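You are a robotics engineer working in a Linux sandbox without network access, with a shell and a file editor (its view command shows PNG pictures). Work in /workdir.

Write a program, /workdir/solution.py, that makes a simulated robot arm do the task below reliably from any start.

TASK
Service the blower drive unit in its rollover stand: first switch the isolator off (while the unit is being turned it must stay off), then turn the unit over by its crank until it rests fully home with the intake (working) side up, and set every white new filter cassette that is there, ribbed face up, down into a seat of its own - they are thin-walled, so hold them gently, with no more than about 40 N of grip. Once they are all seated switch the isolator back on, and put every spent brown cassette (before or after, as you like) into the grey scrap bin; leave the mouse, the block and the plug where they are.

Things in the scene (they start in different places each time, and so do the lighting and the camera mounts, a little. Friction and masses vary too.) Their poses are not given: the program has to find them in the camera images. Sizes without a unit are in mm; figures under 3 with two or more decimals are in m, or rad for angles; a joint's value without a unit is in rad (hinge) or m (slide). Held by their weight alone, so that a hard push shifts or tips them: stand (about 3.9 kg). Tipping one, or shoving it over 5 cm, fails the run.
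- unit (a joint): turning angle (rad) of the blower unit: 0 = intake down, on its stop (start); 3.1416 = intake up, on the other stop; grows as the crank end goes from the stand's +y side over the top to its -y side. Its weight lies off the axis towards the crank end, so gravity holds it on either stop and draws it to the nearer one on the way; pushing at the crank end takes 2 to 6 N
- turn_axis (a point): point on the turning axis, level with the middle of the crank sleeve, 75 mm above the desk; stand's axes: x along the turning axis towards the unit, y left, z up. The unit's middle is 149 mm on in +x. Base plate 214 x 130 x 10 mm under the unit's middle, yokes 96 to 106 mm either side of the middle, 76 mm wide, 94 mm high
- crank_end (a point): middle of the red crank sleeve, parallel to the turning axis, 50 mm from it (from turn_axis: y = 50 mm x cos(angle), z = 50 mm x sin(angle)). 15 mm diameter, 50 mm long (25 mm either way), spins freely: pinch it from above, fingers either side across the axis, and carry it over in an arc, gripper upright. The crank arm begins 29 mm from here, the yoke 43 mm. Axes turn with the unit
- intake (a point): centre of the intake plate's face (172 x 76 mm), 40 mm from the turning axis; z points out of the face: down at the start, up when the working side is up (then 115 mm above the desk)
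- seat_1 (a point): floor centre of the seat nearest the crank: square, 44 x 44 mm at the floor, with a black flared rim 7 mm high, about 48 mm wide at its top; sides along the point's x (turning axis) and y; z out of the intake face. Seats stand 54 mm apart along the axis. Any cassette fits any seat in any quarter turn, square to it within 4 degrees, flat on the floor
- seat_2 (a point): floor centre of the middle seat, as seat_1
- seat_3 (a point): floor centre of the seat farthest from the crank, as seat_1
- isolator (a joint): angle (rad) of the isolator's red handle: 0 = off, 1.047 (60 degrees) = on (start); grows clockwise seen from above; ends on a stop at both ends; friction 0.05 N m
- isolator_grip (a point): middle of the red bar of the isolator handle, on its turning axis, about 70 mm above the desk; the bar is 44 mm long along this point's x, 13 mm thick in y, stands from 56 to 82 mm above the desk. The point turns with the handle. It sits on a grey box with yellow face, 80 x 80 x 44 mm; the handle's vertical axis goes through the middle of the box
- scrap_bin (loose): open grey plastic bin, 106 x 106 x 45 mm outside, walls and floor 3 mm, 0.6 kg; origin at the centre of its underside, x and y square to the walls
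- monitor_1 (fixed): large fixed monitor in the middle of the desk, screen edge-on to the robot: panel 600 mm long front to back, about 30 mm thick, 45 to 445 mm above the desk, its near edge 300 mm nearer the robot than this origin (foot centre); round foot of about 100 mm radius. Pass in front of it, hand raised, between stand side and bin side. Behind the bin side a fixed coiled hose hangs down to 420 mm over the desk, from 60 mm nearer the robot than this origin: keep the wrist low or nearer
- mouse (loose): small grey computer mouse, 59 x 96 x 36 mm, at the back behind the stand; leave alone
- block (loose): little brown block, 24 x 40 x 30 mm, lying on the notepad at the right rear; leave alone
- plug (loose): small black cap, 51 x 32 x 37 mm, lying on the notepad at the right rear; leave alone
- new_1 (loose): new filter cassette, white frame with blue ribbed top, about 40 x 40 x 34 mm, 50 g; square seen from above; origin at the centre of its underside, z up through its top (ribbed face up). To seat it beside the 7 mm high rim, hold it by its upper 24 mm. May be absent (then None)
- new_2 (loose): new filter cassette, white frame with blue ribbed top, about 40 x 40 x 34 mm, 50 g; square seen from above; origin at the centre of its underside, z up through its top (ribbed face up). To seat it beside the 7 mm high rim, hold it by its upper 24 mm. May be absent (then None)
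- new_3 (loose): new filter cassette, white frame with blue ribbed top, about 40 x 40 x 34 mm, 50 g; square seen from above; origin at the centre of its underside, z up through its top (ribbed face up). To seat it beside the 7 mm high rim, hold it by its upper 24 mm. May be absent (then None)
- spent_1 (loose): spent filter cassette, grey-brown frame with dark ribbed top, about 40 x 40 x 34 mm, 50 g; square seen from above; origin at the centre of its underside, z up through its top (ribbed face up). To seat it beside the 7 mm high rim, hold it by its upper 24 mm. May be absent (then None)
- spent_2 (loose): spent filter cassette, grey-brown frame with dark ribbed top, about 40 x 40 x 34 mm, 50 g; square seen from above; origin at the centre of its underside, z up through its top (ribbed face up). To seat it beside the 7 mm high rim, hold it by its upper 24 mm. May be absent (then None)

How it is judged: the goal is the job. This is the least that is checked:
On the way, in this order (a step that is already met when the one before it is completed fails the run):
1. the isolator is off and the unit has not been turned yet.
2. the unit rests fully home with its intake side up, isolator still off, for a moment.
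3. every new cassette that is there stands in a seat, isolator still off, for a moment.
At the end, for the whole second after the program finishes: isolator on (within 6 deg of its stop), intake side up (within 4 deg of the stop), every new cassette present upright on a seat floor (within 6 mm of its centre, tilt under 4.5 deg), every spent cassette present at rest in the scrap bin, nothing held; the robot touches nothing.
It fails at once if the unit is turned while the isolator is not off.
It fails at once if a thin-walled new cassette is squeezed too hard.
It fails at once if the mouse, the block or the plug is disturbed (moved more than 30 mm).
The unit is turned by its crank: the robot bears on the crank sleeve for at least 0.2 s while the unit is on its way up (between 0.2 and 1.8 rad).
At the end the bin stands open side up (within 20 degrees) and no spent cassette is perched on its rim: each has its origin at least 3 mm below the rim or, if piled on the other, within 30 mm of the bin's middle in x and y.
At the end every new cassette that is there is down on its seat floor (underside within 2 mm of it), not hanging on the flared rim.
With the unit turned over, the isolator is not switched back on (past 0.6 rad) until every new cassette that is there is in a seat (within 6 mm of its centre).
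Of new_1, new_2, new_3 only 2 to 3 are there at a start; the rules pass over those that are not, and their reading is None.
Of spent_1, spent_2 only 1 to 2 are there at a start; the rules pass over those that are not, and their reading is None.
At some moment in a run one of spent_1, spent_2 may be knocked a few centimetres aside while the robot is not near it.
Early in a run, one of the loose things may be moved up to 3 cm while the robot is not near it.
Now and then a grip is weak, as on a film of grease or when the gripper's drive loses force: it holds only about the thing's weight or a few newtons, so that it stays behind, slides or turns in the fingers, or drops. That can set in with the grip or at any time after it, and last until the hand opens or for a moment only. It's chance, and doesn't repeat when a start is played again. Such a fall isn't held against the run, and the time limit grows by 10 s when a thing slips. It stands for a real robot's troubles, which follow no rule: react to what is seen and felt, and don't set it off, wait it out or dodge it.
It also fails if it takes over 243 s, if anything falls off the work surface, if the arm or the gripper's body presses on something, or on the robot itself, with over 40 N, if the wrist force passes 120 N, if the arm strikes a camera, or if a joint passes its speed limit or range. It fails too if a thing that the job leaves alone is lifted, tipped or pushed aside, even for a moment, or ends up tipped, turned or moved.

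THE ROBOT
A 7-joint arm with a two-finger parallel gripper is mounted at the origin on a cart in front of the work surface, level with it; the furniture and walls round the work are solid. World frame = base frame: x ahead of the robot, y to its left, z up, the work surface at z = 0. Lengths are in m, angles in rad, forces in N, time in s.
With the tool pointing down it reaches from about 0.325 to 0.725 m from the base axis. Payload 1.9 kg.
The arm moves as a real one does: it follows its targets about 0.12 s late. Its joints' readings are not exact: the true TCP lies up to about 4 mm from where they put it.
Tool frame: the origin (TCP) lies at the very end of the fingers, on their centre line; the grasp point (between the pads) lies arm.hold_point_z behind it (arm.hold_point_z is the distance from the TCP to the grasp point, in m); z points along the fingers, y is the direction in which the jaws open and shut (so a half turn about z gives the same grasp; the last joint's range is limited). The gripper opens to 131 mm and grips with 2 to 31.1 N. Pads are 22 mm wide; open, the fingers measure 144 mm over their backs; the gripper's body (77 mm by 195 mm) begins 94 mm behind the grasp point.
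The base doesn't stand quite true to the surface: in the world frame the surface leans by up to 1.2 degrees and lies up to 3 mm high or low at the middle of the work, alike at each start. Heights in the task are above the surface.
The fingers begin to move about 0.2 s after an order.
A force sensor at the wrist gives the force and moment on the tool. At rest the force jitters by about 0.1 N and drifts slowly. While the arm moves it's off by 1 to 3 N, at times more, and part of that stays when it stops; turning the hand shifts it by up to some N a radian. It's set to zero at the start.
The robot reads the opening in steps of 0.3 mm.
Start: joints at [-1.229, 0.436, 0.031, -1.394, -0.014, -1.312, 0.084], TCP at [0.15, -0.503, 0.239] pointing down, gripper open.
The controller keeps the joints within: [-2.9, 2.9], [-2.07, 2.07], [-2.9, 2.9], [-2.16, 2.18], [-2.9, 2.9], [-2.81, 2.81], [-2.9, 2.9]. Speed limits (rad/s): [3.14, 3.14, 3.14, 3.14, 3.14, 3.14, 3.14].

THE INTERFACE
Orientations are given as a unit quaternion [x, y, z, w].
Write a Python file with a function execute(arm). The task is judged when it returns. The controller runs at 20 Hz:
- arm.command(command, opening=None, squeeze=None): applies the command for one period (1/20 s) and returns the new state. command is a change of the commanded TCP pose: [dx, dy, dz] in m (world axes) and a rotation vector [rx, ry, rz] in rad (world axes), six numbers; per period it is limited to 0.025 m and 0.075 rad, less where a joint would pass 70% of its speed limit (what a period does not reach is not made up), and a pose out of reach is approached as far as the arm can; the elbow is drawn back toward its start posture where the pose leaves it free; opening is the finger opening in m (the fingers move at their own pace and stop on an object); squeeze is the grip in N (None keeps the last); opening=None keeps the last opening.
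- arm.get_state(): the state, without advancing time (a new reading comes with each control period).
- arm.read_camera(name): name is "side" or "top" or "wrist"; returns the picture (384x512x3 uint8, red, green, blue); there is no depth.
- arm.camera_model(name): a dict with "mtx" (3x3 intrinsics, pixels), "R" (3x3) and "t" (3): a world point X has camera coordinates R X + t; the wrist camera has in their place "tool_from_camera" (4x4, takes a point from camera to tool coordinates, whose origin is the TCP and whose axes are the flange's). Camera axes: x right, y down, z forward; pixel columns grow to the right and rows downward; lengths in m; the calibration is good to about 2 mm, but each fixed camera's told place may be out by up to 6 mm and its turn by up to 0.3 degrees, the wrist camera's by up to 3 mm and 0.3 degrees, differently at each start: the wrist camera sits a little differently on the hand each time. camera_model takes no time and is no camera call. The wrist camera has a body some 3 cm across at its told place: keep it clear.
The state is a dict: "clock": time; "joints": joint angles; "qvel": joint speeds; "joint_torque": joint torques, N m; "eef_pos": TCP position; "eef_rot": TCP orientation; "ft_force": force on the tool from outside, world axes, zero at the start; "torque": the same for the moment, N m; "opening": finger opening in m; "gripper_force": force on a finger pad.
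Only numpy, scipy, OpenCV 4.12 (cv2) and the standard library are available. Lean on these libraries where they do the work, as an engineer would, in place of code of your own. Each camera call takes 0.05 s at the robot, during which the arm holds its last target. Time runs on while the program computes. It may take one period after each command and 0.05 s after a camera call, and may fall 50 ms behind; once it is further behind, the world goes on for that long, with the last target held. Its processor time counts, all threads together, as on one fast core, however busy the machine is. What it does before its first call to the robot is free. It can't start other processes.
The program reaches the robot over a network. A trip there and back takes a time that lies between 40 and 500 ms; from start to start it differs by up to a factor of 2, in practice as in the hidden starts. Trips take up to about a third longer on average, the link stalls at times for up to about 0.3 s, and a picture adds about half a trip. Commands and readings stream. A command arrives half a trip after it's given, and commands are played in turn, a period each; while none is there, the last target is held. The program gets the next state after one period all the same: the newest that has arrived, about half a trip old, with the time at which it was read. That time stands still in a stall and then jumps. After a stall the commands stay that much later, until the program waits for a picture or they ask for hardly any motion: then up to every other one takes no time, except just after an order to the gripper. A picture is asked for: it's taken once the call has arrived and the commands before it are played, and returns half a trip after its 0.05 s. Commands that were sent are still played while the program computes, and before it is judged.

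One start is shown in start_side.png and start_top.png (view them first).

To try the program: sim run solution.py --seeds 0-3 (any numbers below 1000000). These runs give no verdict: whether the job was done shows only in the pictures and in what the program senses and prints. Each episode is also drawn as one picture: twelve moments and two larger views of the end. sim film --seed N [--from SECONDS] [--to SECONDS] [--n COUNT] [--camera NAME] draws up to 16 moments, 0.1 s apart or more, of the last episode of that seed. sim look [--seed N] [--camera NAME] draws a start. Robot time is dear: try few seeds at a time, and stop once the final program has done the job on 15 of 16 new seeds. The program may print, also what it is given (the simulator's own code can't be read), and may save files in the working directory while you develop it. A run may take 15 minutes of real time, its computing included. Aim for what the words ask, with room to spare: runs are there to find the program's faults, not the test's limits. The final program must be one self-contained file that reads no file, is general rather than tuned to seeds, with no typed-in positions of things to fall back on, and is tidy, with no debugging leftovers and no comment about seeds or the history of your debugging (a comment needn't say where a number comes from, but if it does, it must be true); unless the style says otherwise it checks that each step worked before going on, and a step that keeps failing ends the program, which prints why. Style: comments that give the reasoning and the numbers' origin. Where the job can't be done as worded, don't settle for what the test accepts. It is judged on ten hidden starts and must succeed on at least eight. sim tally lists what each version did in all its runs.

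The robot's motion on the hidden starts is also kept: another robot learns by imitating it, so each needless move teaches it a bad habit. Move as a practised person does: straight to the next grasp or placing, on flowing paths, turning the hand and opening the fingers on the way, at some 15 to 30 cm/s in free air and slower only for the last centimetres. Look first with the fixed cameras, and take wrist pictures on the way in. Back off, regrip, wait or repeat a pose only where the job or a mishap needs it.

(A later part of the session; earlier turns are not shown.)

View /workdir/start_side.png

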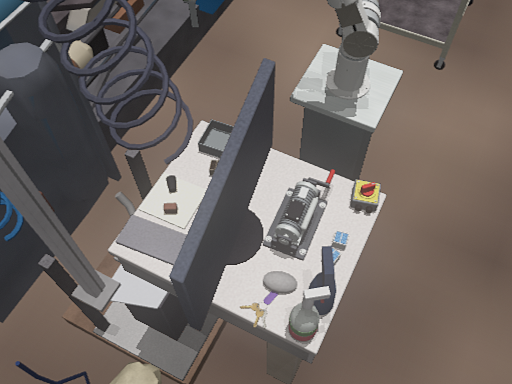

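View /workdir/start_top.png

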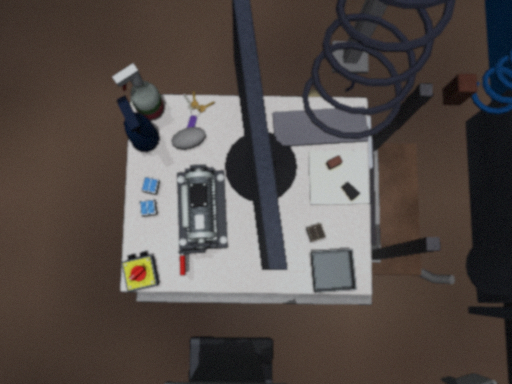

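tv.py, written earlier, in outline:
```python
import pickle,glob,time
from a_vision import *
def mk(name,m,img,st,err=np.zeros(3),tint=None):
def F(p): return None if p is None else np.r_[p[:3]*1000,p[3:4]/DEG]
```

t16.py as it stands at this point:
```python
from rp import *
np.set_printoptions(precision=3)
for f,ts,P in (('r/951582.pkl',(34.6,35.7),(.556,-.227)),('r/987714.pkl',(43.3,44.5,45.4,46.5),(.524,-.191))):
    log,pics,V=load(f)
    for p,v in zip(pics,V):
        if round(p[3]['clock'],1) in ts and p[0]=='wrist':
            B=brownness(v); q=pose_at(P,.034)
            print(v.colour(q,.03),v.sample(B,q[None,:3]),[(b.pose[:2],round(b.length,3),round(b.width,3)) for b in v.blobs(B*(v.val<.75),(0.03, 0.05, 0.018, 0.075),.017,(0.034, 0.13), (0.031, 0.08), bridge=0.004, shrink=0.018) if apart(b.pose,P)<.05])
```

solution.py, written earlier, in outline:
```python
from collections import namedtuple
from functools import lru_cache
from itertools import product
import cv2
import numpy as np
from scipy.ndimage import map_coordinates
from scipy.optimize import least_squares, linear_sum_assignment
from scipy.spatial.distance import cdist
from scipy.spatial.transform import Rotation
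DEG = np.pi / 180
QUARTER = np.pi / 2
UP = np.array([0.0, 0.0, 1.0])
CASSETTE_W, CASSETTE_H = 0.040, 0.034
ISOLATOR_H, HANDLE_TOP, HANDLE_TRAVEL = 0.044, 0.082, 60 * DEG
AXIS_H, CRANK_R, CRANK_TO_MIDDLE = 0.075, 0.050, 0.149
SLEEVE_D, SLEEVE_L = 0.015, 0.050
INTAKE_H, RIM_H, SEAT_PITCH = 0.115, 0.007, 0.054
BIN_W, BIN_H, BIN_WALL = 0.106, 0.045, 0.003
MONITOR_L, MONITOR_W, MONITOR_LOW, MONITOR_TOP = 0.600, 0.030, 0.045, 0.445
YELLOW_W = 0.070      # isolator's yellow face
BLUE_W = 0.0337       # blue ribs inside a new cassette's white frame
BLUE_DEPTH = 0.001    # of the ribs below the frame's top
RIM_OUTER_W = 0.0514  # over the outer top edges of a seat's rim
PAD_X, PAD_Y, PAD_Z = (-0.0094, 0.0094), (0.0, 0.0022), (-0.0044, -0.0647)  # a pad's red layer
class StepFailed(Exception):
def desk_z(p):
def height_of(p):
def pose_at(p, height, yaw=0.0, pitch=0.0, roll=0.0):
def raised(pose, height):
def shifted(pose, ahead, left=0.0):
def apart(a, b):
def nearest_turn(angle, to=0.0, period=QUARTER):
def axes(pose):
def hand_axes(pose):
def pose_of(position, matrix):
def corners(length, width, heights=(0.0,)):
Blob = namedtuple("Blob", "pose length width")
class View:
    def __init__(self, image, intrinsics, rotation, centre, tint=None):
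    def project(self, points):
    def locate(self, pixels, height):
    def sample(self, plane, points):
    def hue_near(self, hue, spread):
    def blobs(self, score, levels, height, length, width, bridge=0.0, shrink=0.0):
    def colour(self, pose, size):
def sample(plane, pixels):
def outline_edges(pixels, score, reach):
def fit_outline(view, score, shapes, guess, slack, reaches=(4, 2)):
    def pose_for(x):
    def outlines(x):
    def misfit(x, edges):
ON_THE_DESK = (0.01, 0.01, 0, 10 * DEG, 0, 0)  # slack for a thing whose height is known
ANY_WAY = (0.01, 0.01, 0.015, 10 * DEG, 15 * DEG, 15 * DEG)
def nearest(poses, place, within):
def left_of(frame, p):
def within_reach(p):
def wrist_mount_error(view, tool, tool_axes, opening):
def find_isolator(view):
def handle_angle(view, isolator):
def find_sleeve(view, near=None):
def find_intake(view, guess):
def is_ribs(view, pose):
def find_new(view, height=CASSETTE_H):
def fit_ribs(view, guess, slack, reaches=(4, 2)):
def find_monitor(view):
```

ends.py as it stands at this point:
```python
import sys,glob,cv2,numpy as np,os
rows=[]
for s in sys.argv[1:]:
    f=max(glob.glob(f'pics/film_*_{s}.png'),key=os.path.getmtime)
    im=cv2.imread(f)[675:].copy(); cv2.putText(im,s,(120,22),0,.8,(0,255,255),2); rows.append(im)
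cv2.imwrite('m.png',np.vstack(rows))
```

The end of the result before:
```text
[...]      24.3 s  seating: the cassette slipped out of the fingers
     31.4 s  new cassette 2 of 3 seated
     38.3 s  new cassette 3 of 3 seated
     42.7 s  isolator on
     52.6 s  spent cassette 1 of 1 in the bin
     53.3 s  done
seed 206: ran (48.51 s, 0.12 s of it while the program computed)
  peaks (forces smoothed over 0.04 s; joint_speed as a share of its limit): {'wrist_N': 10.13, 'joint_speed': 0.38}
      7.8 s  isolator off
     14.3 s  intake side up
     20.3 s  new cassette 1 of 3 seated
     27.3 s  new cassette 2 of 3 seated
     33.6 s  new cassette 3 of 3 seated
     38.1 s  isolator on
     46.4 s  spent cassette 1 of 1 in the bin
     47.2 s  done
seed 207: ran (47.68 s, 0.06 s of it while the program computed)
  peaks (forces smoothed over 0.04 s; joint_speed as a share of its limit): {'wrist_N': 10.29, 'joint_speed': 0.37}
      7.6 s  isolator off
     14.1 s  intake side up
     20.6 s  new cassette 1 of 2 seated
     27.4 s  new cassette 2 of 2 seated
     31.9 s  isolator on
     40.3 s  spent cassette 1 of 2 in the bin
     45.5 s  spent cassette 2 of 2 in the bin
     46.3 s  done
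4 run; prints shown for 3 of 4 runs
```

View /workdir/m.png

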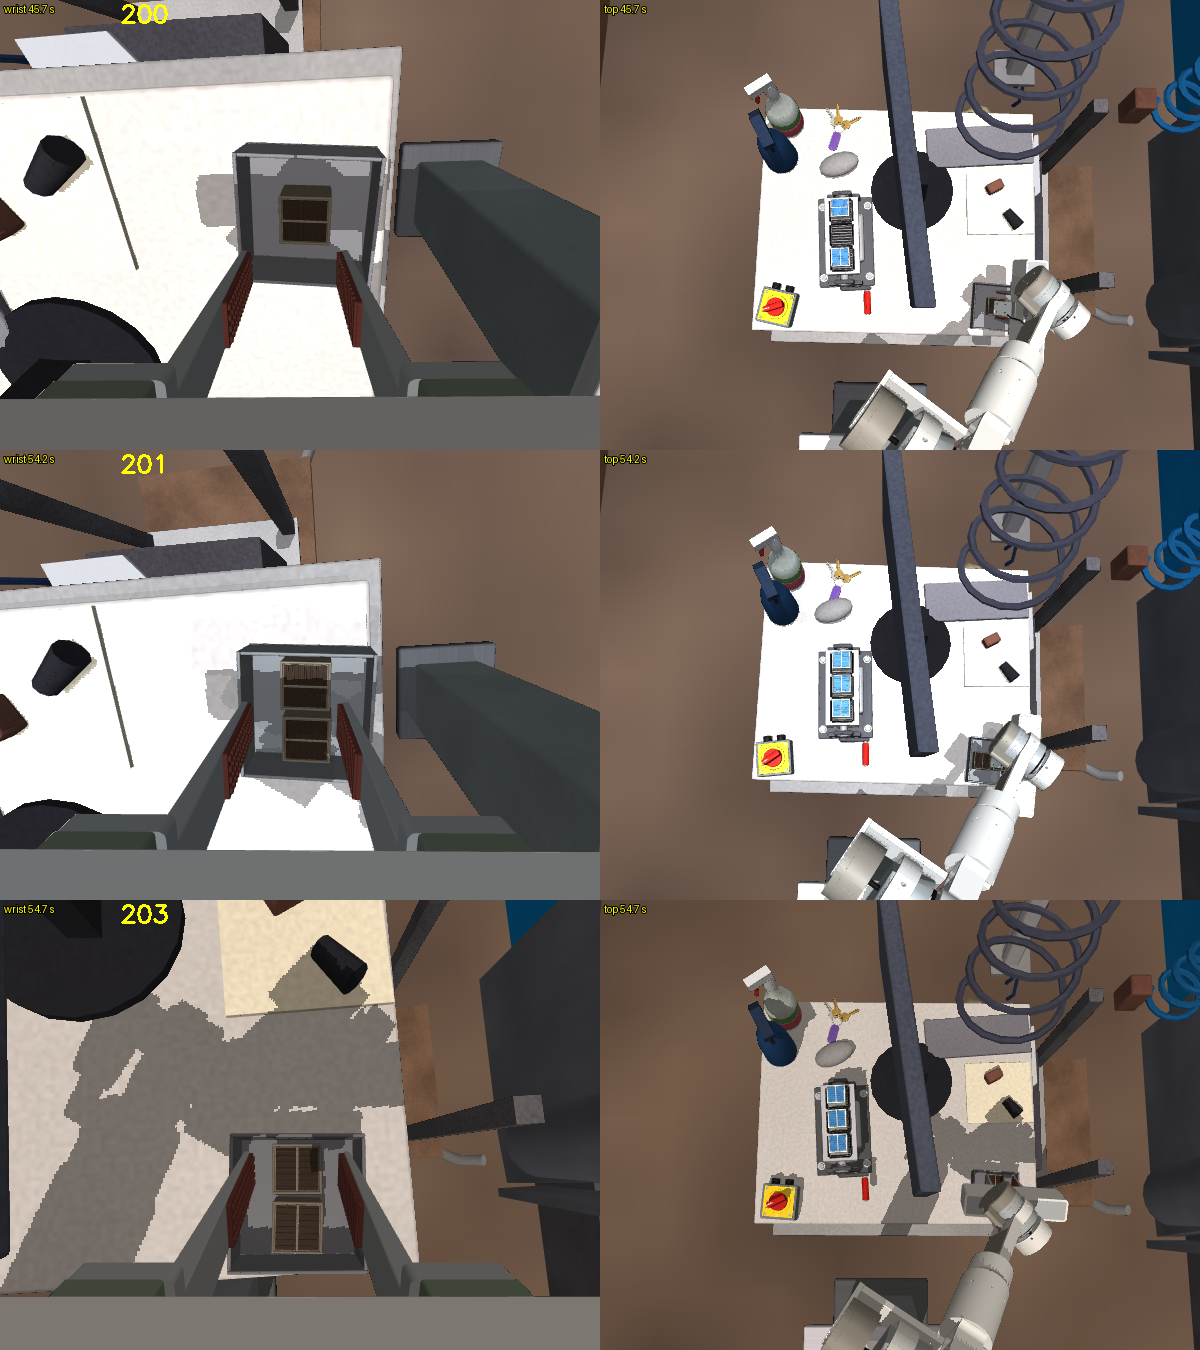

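```bash
cd /workdir && python3 ends.py 205 206 207; sim run solution.py --seeds 208-211 | grep -v -E "printed|drawn"
```

View /workdir/m.png

```text
seed 208: ran (53.71 s, 0.05 s of it while the program computed)
  peaks (forces smoothed over 0.04 s; joint_speed as a share of its limit): {'wrist_N': 9.45, 'joint_speed': 0.39}
      7.5 s  isolator off
     14.1 s  intake side up
     20.5 s  new cassette 1 of 3 seated
     26.8 s  new cassette 2 of 3 seated
     33.3 s  new cassette 3 of 3 seated
     37.9 s  isolator on
     46.5 s  spent cassette 1 of 2 in the bin
     51.6 s  spent cassette 2 of 2 in the bin
     52.3 s  done
seed 209: ran (42.43 s, 0.29 s of it while the program computed)
  peaks (forces smoothed over 0.04 s; joint_speed as a share of its limit): {'wrist_N': 9.97, 'joint_speed': 0.37}
      8.1 s  isolator off
     14.4 s  intake side up
     20.6 s  new cassette 1 of 2 seated
     27.0 s  new cassette 2 of 2 seated
     31.9 s  isolator on
     40.2 s  spent cassette 1 of 1 in the bin
     40.9 s  done
seed 210: ran (54.93 s, 0.37 s of it while the program computed)
  peaks (forces smoothed over 0.04 s; joint_speed as a share of its limit): {'wrist_N': 13.52, 'joint_speed': 0.38}
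      7.7 s  isolator off
     14.2 s  intake side up
     20.8 s  new cassette 1 of 3 seated
     27.6 s  new cassette 2 of 3 seated
     34.3 s  new cassette 3 of 3 seated
     38.7 s  isolator on
     47.5 s  spent cassette 1 of 2 in the bin
     52.8 s  spent cassette 2 of 2 in the bin
     53.5 s  done
seed 211: ran (46.87 s, 0.2 s of it while the program computed)
  peaks (forces smoothed over 0.04 s; joint_speed as a share of its limit): {'wrist_N': 12.68, 'joint_speed': 0.44}
      8.0 s  isolator off
     14.6 s  intake side up
     20.6 s  new cassette 1 of 2 seated
     24.3 s  seating: the cassette slipped out of the fingers
     31.1 s  new cassette 2 of 2 seated
     35.8 s  isolator on
     44.6 s  spent cassette 1 of 1 in the bin
     45.3 s  done
4 run
```

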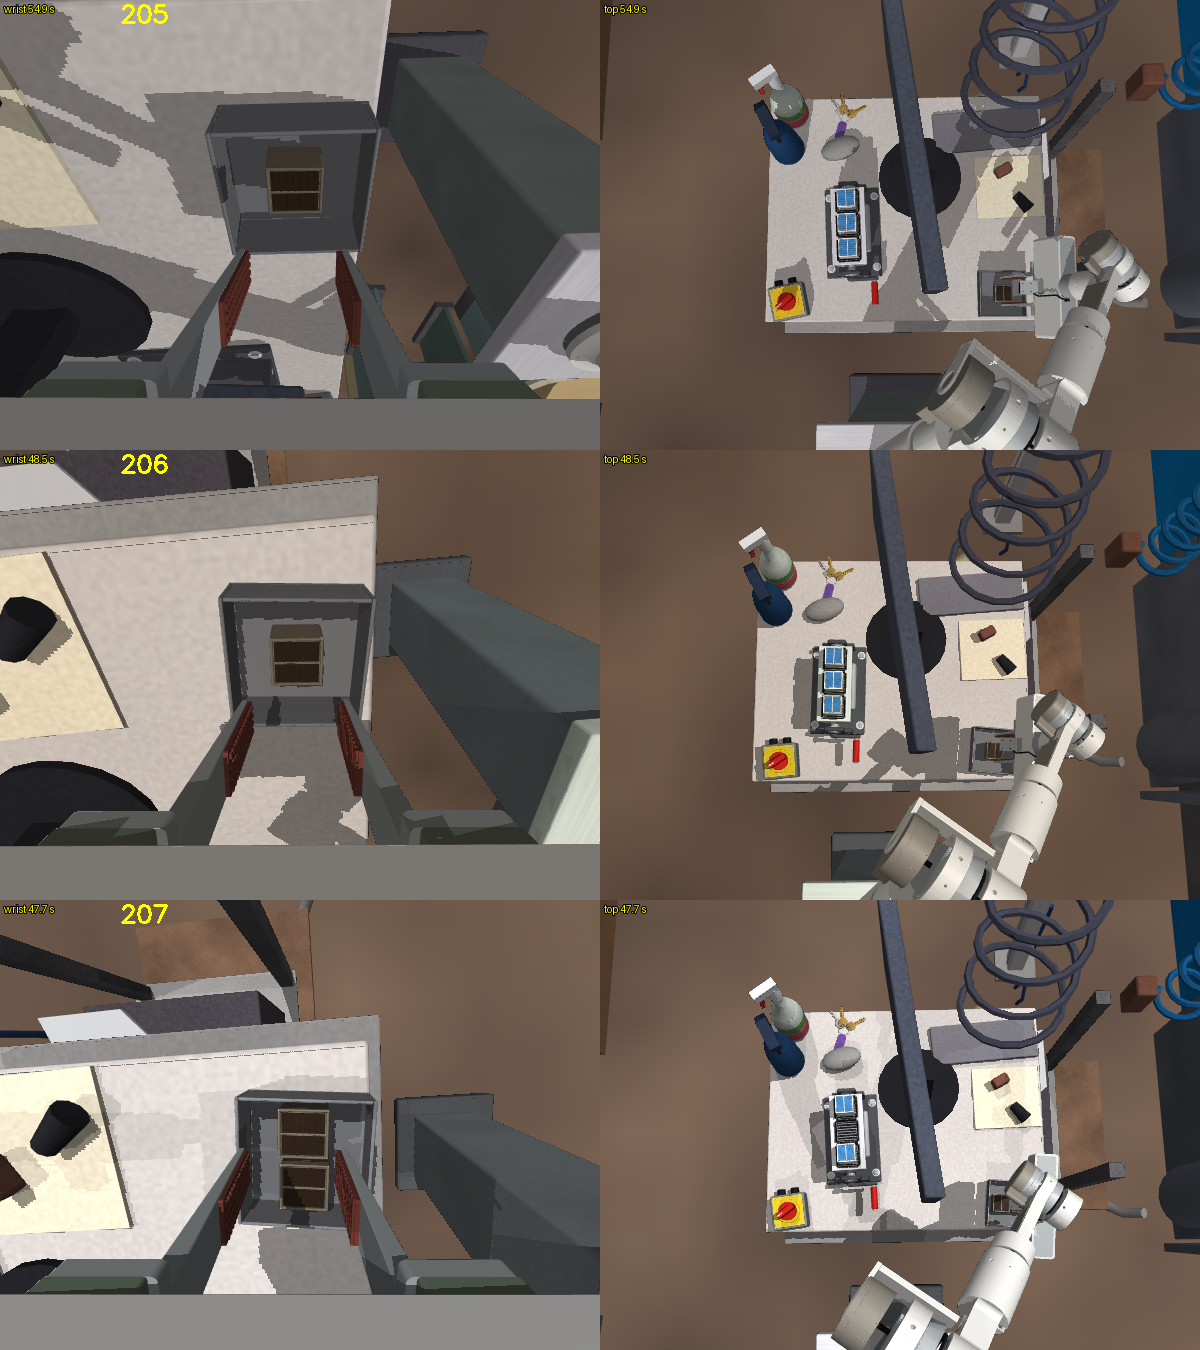

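```bash
cd /workdir && sim film --seed 211 --from 22.8 --to 27.3 --n 16 --camera wrist; python3 ends.py 208 209 210 211; python3 - <<'EOF'
import glob,cv2,numpy as np,os
t=[]
for s in [200,201,202,203,205,206,207,208,209,210,211]:
    f=sorted(glob.glob(f'pics/film_4[7-9]_{s}.png'))[0]
    im=cv2.imread(f)[675:,600:]
    c=cv2.resize(im[170:350,140:300],None,fx=2.4,fy=2.4,interpolation=cv2.INTER_CUBIC); cv2.putText(c,str(s),(5,22),0,.8,(0,0,255),2); t.append(c)
t.append(t[0]*0)
cv2.imwrite('m2.png',np.vstack([np.hstack(t[i:i+4]) for i in (0,4,8)]))
EOF
ls -t pics | head -3
```

View /workdir/m2.png

```text
picture: /workdir/pics/part_2_211.png
part_2_211.png
film_55_211.png
film_55_210.png
Traceback (most recent call last):
  File "<stdin>", line 4, in <module>
IndexError: list index out of range
```

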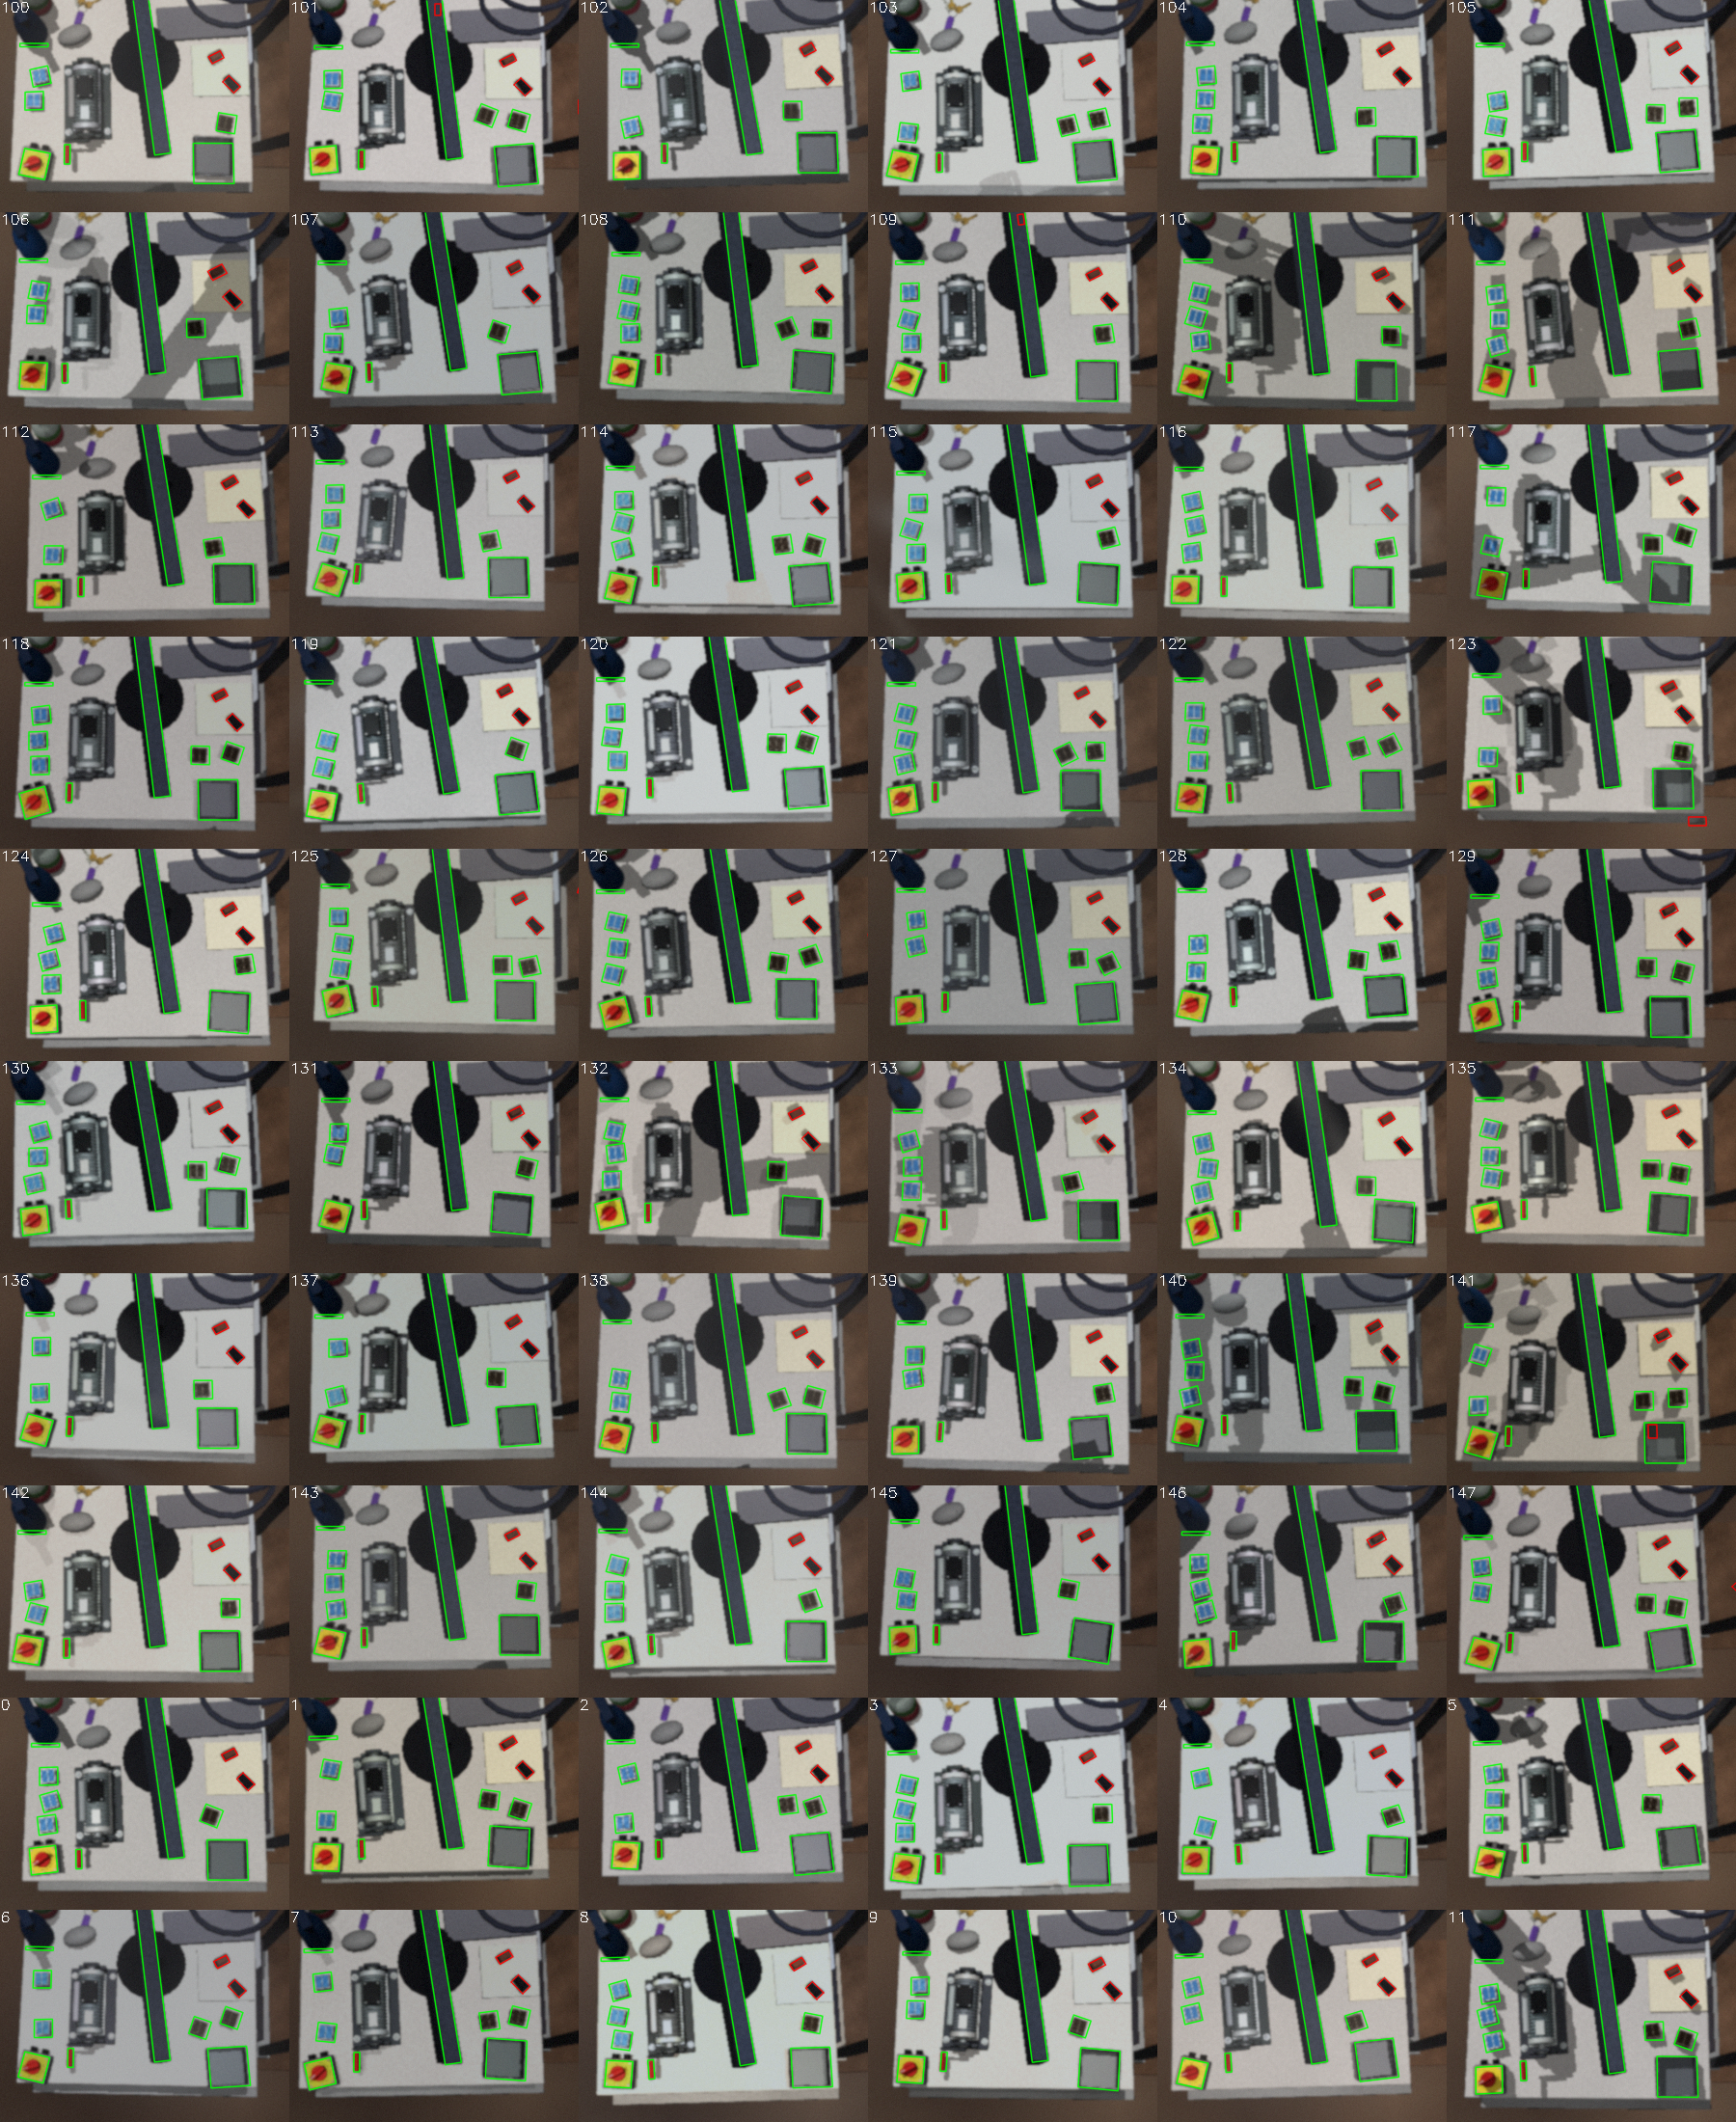

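```bash
cd /workdir && cat t3.py; cat t13.py; python3 - <<'EOF'
import glob,cv2,numpy as np,os
t=[]
for s in [200,201,202,203,205,206,207,208,209,210,211]:
    f=max(glob.glob(f'pics/film_*_{s}.png'),key=os.path.getmtime)
    im=cv2.imread(f)[675:,600:]
    c=cv2.resize(im[170:350,140:300],None,fx=2.4,fy=2.4,interpolation=cv2.INTER_CUBIC); cv2.putText(c,str(s),(5,22),0,.8,(0,0,255),2); t.append(c)
t.append(t[0]*0)
cv2.imwrite('m3.png',np.vstack([np.hstack(t[i:i+4]) for i in (0,4,8)]))
EOF
```

View /workdir/pics/part_2_211.png

View /workdir/m3.png

```text
from tv import *
P=[pickle.load(open(p,'rb')) for p in sorted(glob.glob('d/p*.pkl'))]
N=[];ims=[];C=[];O=[]
items=[(p[10:13],P[0]['top'][0],cv2.imread(p)[...,::-1]) for p in sorted(glob.glob('looks/top*.png'))]+[(str(i),D['top'][0],D['top'][1][0]) for i,D in enumerate(P)]
for p,m,img in items:
    t=time.time(); v=mk('top',m,img,None)
    iso=find_isolator(v); sl=find_sleeve(v); mo=find_monitor(v)
    if mo is None: print(p,'nomon'); ims.append(ims[0]*0); continue
    bo=find_bottle(v,mo); nw=find_new(v); t1=time.time(); sp=find_spent(v,mo); bl=find_bystanders(v,mo,sp); N.append((len(nw),len(sp))); t2=time.time(); bi=find_bin(v,shifted(mo,-0.2,-0.24),0.15,0.003,np.arange(-40,50,5)*DEG); t3=time.time()
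    if any(q is None for q in (iso,sl,mo,bo,bi)): print(p,[q is None for q in (iso,sl,mo,bo,bi)])
    C+=[v.colour(q,.024) for q in sp]; O+=[np.r_[v.colour(b.pose,.016),b.width] for b in bl if b.pose[0]>0.69]
    im=v.rgb[100:320,100:400,::-1].astype(np.uint8).copy()
    k=dict(s=1,off=(100,100))
    draw(im,v,iso,corners(.07,.07),**k);draw(im,v,sl,corners(.05,.015),**k);draw(im,v,mo,corners(.6,.03,(.445,)),**k);draw(im,v,bo,corners(.01,.08),**k);draw(im,v,bi,corners(.106,.106),**k)
    for q in nw+sp: draw(im,v,q,corners(.05,.05),**k)
    for b in bl: draw(im,v,b.pose,corners(b.length,b.width),(0,0,255),**k)
    cv2.putText(im,p,(0,12),0,.5,(255,255,255))
    ims.append(im)
print(t1-t,t2-t1,t3-t2); np.set_printoptions(precision=3)
print(np.percentile(C,[0,5,50,95,100],axis=0)); print(np.percentile(O,[0,5,50,90,100],axis=0))
cv2.imwrite('m2.png',np.vstack([np.hstack(ims[i:i+6]) for i in range(0,60,6)]))

print(N)
from solution import *
import time
np.set_printoptions(precision=3,suppress=True,linewidth=200)
J=Job.__new__(Job); J.monitor=pose_at((.7215,-.060),0,7.8*DEG); J.isolator=pose_at((.43,.22),.044); J.intake=pose_at((.59,.08),.115); J.seated=set(); J.new=[]; J.binned=[]; J.bystanders=[Blob(pose_at((.645,-.32),.034,.8),.051,.03),Blob(pose_at((.725,-.28),.034,2),.04,.024)]; J.bottle=None
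class R: pass
J.robot=R(); rng=np.random.default_rng(0); bad=0; ts=[]
for i in range(300):
    J.bin=pose_at((rng.uniform(.435,.455),rng.uniform(-.305,-.265)),.045,rng.uniform(-.1,.1))
    P=[pose_at((rng.uniform(.545,.57),y+rng.uniform(-.012,.012)),.034,rng.uniform(-.4,.4)) for y in(-.222,-.305)]
    k=rng.integers(2); a=rng.uniform(0,6.3); P[k]=pose_at(P[k][:2]+rng.uniform(.03,.07)*np.array([np.cos(a),np.sin(a)]),.034,rng.uniform(-.8,.8))
    if apart(*P)<.05 or np.abs((P[k]-J.bin)[:2]).max()<.08 or apart(P[k],J.bystanders[0].pose)<.05: continue
    J.spent=P[:]; J.binned=[]; J.robot.target=pose_at((.42,-.24),.15,-1.5)
    while J.spent:
        top=nearest(J.spent,J.robot.target,9); J.spent=[p for p in J.spent if p is not top]; t=time.time()
        try: h,o=J.plan_grasp(top,nearest_turn(J.bin[3],J.robot.target[3]),.08)
        except StepFailed: print('no grasp',top[[0,1,3]],[p[:2] for p in J.spent]); break
        ts.append(time.time()-t); c=min(clearance(raised(h,z),o,J.obstacles()) for z in (height_of(h),.08))
        J.robot.target=h; ih=(top-h)[:3]@axes(h)
        try: pl=roomiest(J.bin_places(ih),J.obstacles(),.08)[0]
        except StepFailed: print('no place',h[3:]/DEG); break
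        c2=clearance(pl,.05,J.obstacles()); w=J.route(J.rise(.08),raised(pl,.08))
        if c<0 or c2<0 or height_of(pl)>.03 or len(w)>2: print(top[:2],(h[3:]/DEG).round(),o,round(c,3),'place',round(pl[3]/DEG),round(height_of(pl),3),round(c2,3),len(w))
        J.binned.append(pose_at(pl[:3]+axes(pl)@ih,.037,pl[3])); J.robot.target=pl
print(len(ts),np.percentile(ts,[50,90,100]))
```

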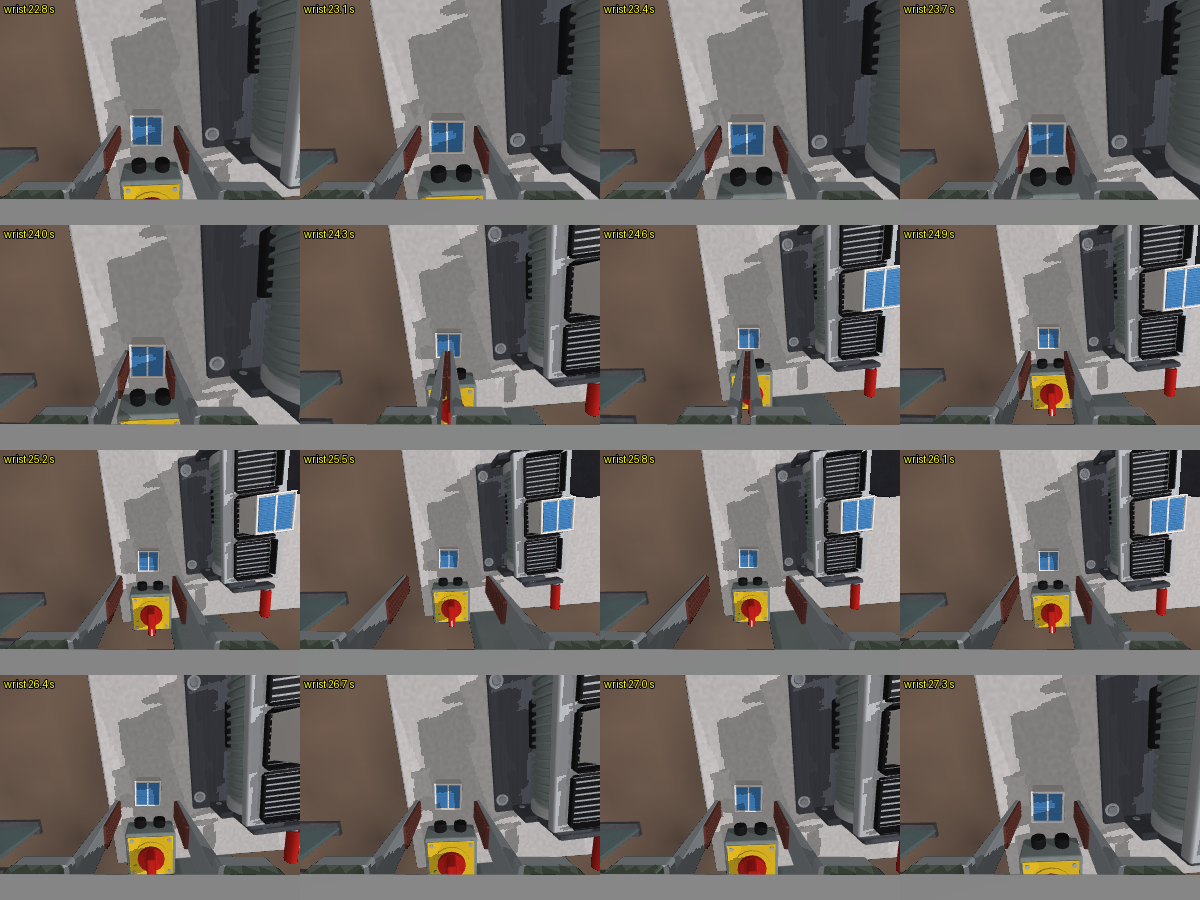

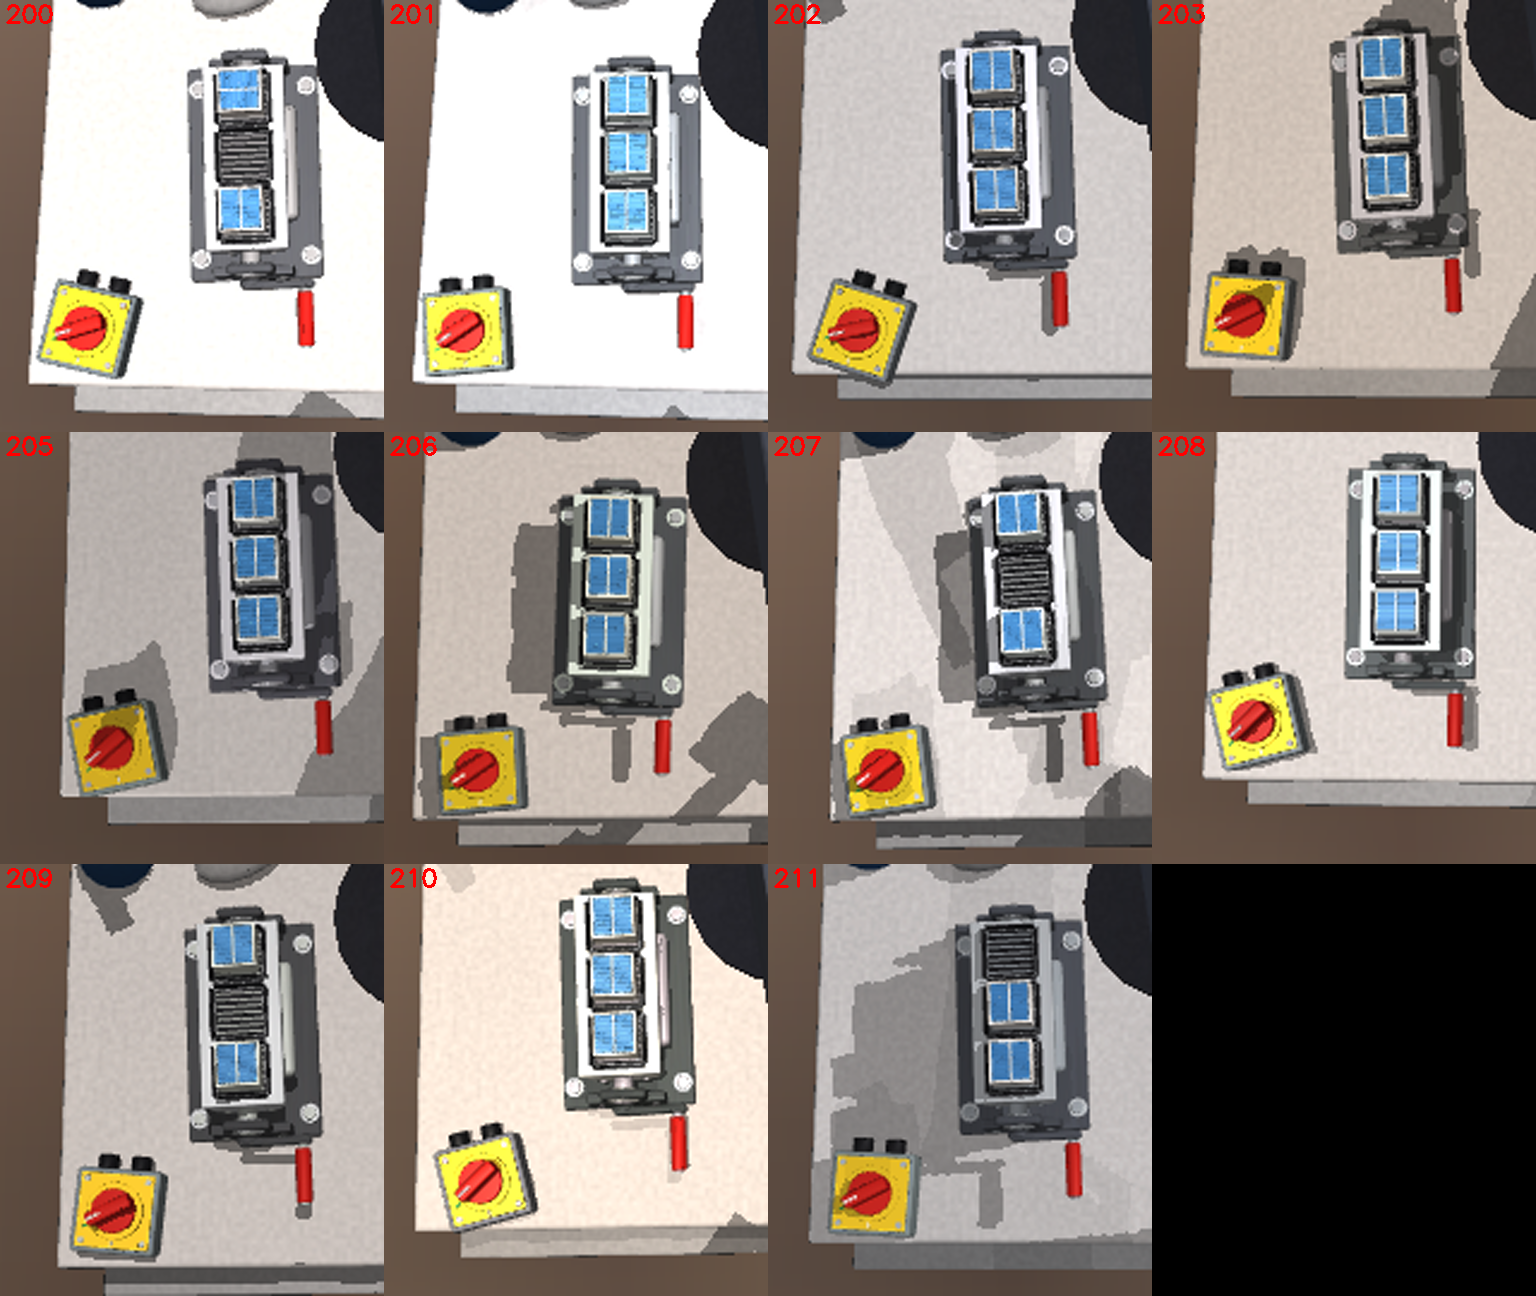

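```bash
cd /workdir && cat > t16.py <<'EOF'
from tv import *
import solution as S
P=[pickle.load(open(p,'rb')) for p in sorted(glob.glob('d/p*.pkl'))]
items=[(p[10:13],P[0]['top'][0],cv2.imread(p)[...,::-1]) for p in sorted(glob.glob('looks/top*.png'))]+[(str(i),D['top'][0],D['top'][1][0]) for i,D in enumerate(P)]
class R: pass
for p,m,img in items:
    v=mk('top',m,img,None); J=S.Job.__new__(S.Job); J.robot=R()
    J.monitor=find_monitor(v); J.isolator=find_isolator(v); J.intake=raised(shifted(find_sleeve(v),.149,-.05),.115); J.seated=set(); J.new=[]; J.binned=[]; J.bottle=None
    J.spent=find_spent(v,J.monitor); J.spent_count=len(J.spent); J.bin=find_bin(v,shifted(J.monitor,-0.2,-0.24),0.15,0.003,np.arange(-40,50,5)*DEG)
    J.bystanders=S.find_bystanders(v,J.monitor,J.spent) if S.find_bystanders.__code__.co_argcount==3 else S.find_bystanders(v,J.monitor,J.spent,J.bin)
    J.robot.target=pose_at((.42,-.24),.15,-1.5)
    while J.spent:
        top=nearest(J.spent,J.robot.target,9); J.spent=[q for q in J.spent if q is not top]
        try:
            h,o=J.plan_grasp(top,nearest_turn(J.bin[3],J.robot.target[3]),.08); J.robot.target=h; ih=(top-h)[:3]@axes(h)
            pl=S.roomiest(J.bin_places(ih),J.obstacles(),.08)[0]
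        except S.StepFailed as t: print(p,t); break
        if height_of(pl)>.025 or len(J.bystanders)!=2: print(p,len(J.bystanders),'place h',round(height_of(pl),3),(pl[3:]/DEG).round(),round(S.clearance(pl,.05,J.obstacles()),3))
        J.binned.append(pose_at(pl[:3]+axes(pl)@ih,.037,pl[3])); J.robot.target=pl
EOF
python3 t16.py
```

View /workdir/m.png

```text
100 3 place h 0.017 [-90.   0.   0.] 0.012
101 4 place h 0.017 [-85.   0.   0.] 0.011
101 4 place h 0.017 [-85.  15.   0.] 0.006
102 3 place h 0.017 [-90.  10.   6.] 0.011
104 4 place h 0.017 [-90.  15.   0.] 0.013
105 4 place h 0.017 [-85.  15.   0.] 0.01
105 4 place h 0.017 [-85.   0.   6.] 0.011
108 4 place h 0.017 [-95.  10.   6.] 0.011
108 4 place h 0.017 [-95.   0.   0.] 0.011
109 4 place h 0.017 [-90.   0.   0.] 0.013
110 3 place h 0.017 [-90.   0.   0.] 0.013
112 4 place h 0.017 [-90.  15.   0.] 0.013
113 3 place h 0.017 [-90.  15.   0.] 0.013
114 3 place h 0.017 [-85.  15.   0.] 0.01
114 3 place h 0.017 [-85.   0.   0.] 0.011
116 3 place h 0.017 [-90.   0.   0.] 0.013
117 3 place h 0.017 [-95.  10.   0.] 0.011
117 3 place h 0.017 [-95.   0.   0.] 0.011
119 3 place h 0.017 [-85.   0.   0.] 0.013
122 3 place h 0.017 [-90.  10.   6.] 0.011
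122 3 place h 0.017 [-90.   0.   0.] 0.011
123 4 place h 0.017 [-90.   0.   0.] 0.013
124 4 place h 0.017 [-95.   0.   6.] 0.011
125 5 place h 0.017 [-90.  10.   0.] 0.011
125 5 place h 0.017 [-90.   0.   0.] 0.011
126 4 place h 0.017 [-90.  15.   0.] 0.01
126 4 place h 0.017 [-90.   0.   6.] 0.011
127 4 place h 0.017 [-85.  10.   6.] 0.011
127 4 place h 0.017 [-85.   0.   0.] 0.011
128 3 place h 0.017 [-85.  15.   0.] 0.01
128 3 place h 0.017 [-85.   0.   6.] 0.011
129 3 place h 0.017 [-90.   0.   0.] 0.007
129 3 place h 0.017 [-90.  15.   0.] 0.006
131 4 place h 0.017 [-95.   0.   0.] 0.013
132 3 place h 0.017 [-95.  15.   0.] 0.013
133 3 place h 0.017 [-90.  10.   6.] 0.011
134 4 place h 0.017 [-95.  10.   0.] 0.013
137 3 place h 0.017 [-85.  15.   6.] 0.011
138 4 place h 0.017 [-90.  15.   0.] 0.01
138 4 place h 0.017 [-90.   0.   0.] 0.011
139 4 place h 0.017 [-85.   0.   0.] 0.013
141 3 place h 0.017 [-90.  10.   0.] 0.007
141 there is no room for the hand
143 4 place h 0.017 [-90.   0.   6.] 0.011
144 3 place h 0.017 [-90.   0.   0.] 0.013
147 3 place h 0.017 [-80.   0.   0.] 0.011
147 3 place h 0.017 [-80.  15.   0.] 0.006
1 3 place h 0.017 [-95.   0.   0.] 0.011
1 3 place h 0.017 [-95.  15.   0.] 0.007
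2 3 place h 0.017 [-85.  10.   6.] 0.011
2 3 place h 0.017 [-85.   0.   6.] 0.011
4 3 place h 0.017 [-95.   0.   0.] 0.013
6 3 place h 0.017 [-85.  15.   0.] 0.01
6 3 place h 0.017 [-85.   5.   0.] 0.009
8 3 place h 0.017 [-90.   0.   0.] 0.013
10 3 place h 0.017 [-85.  10.   6.] 0.011
```

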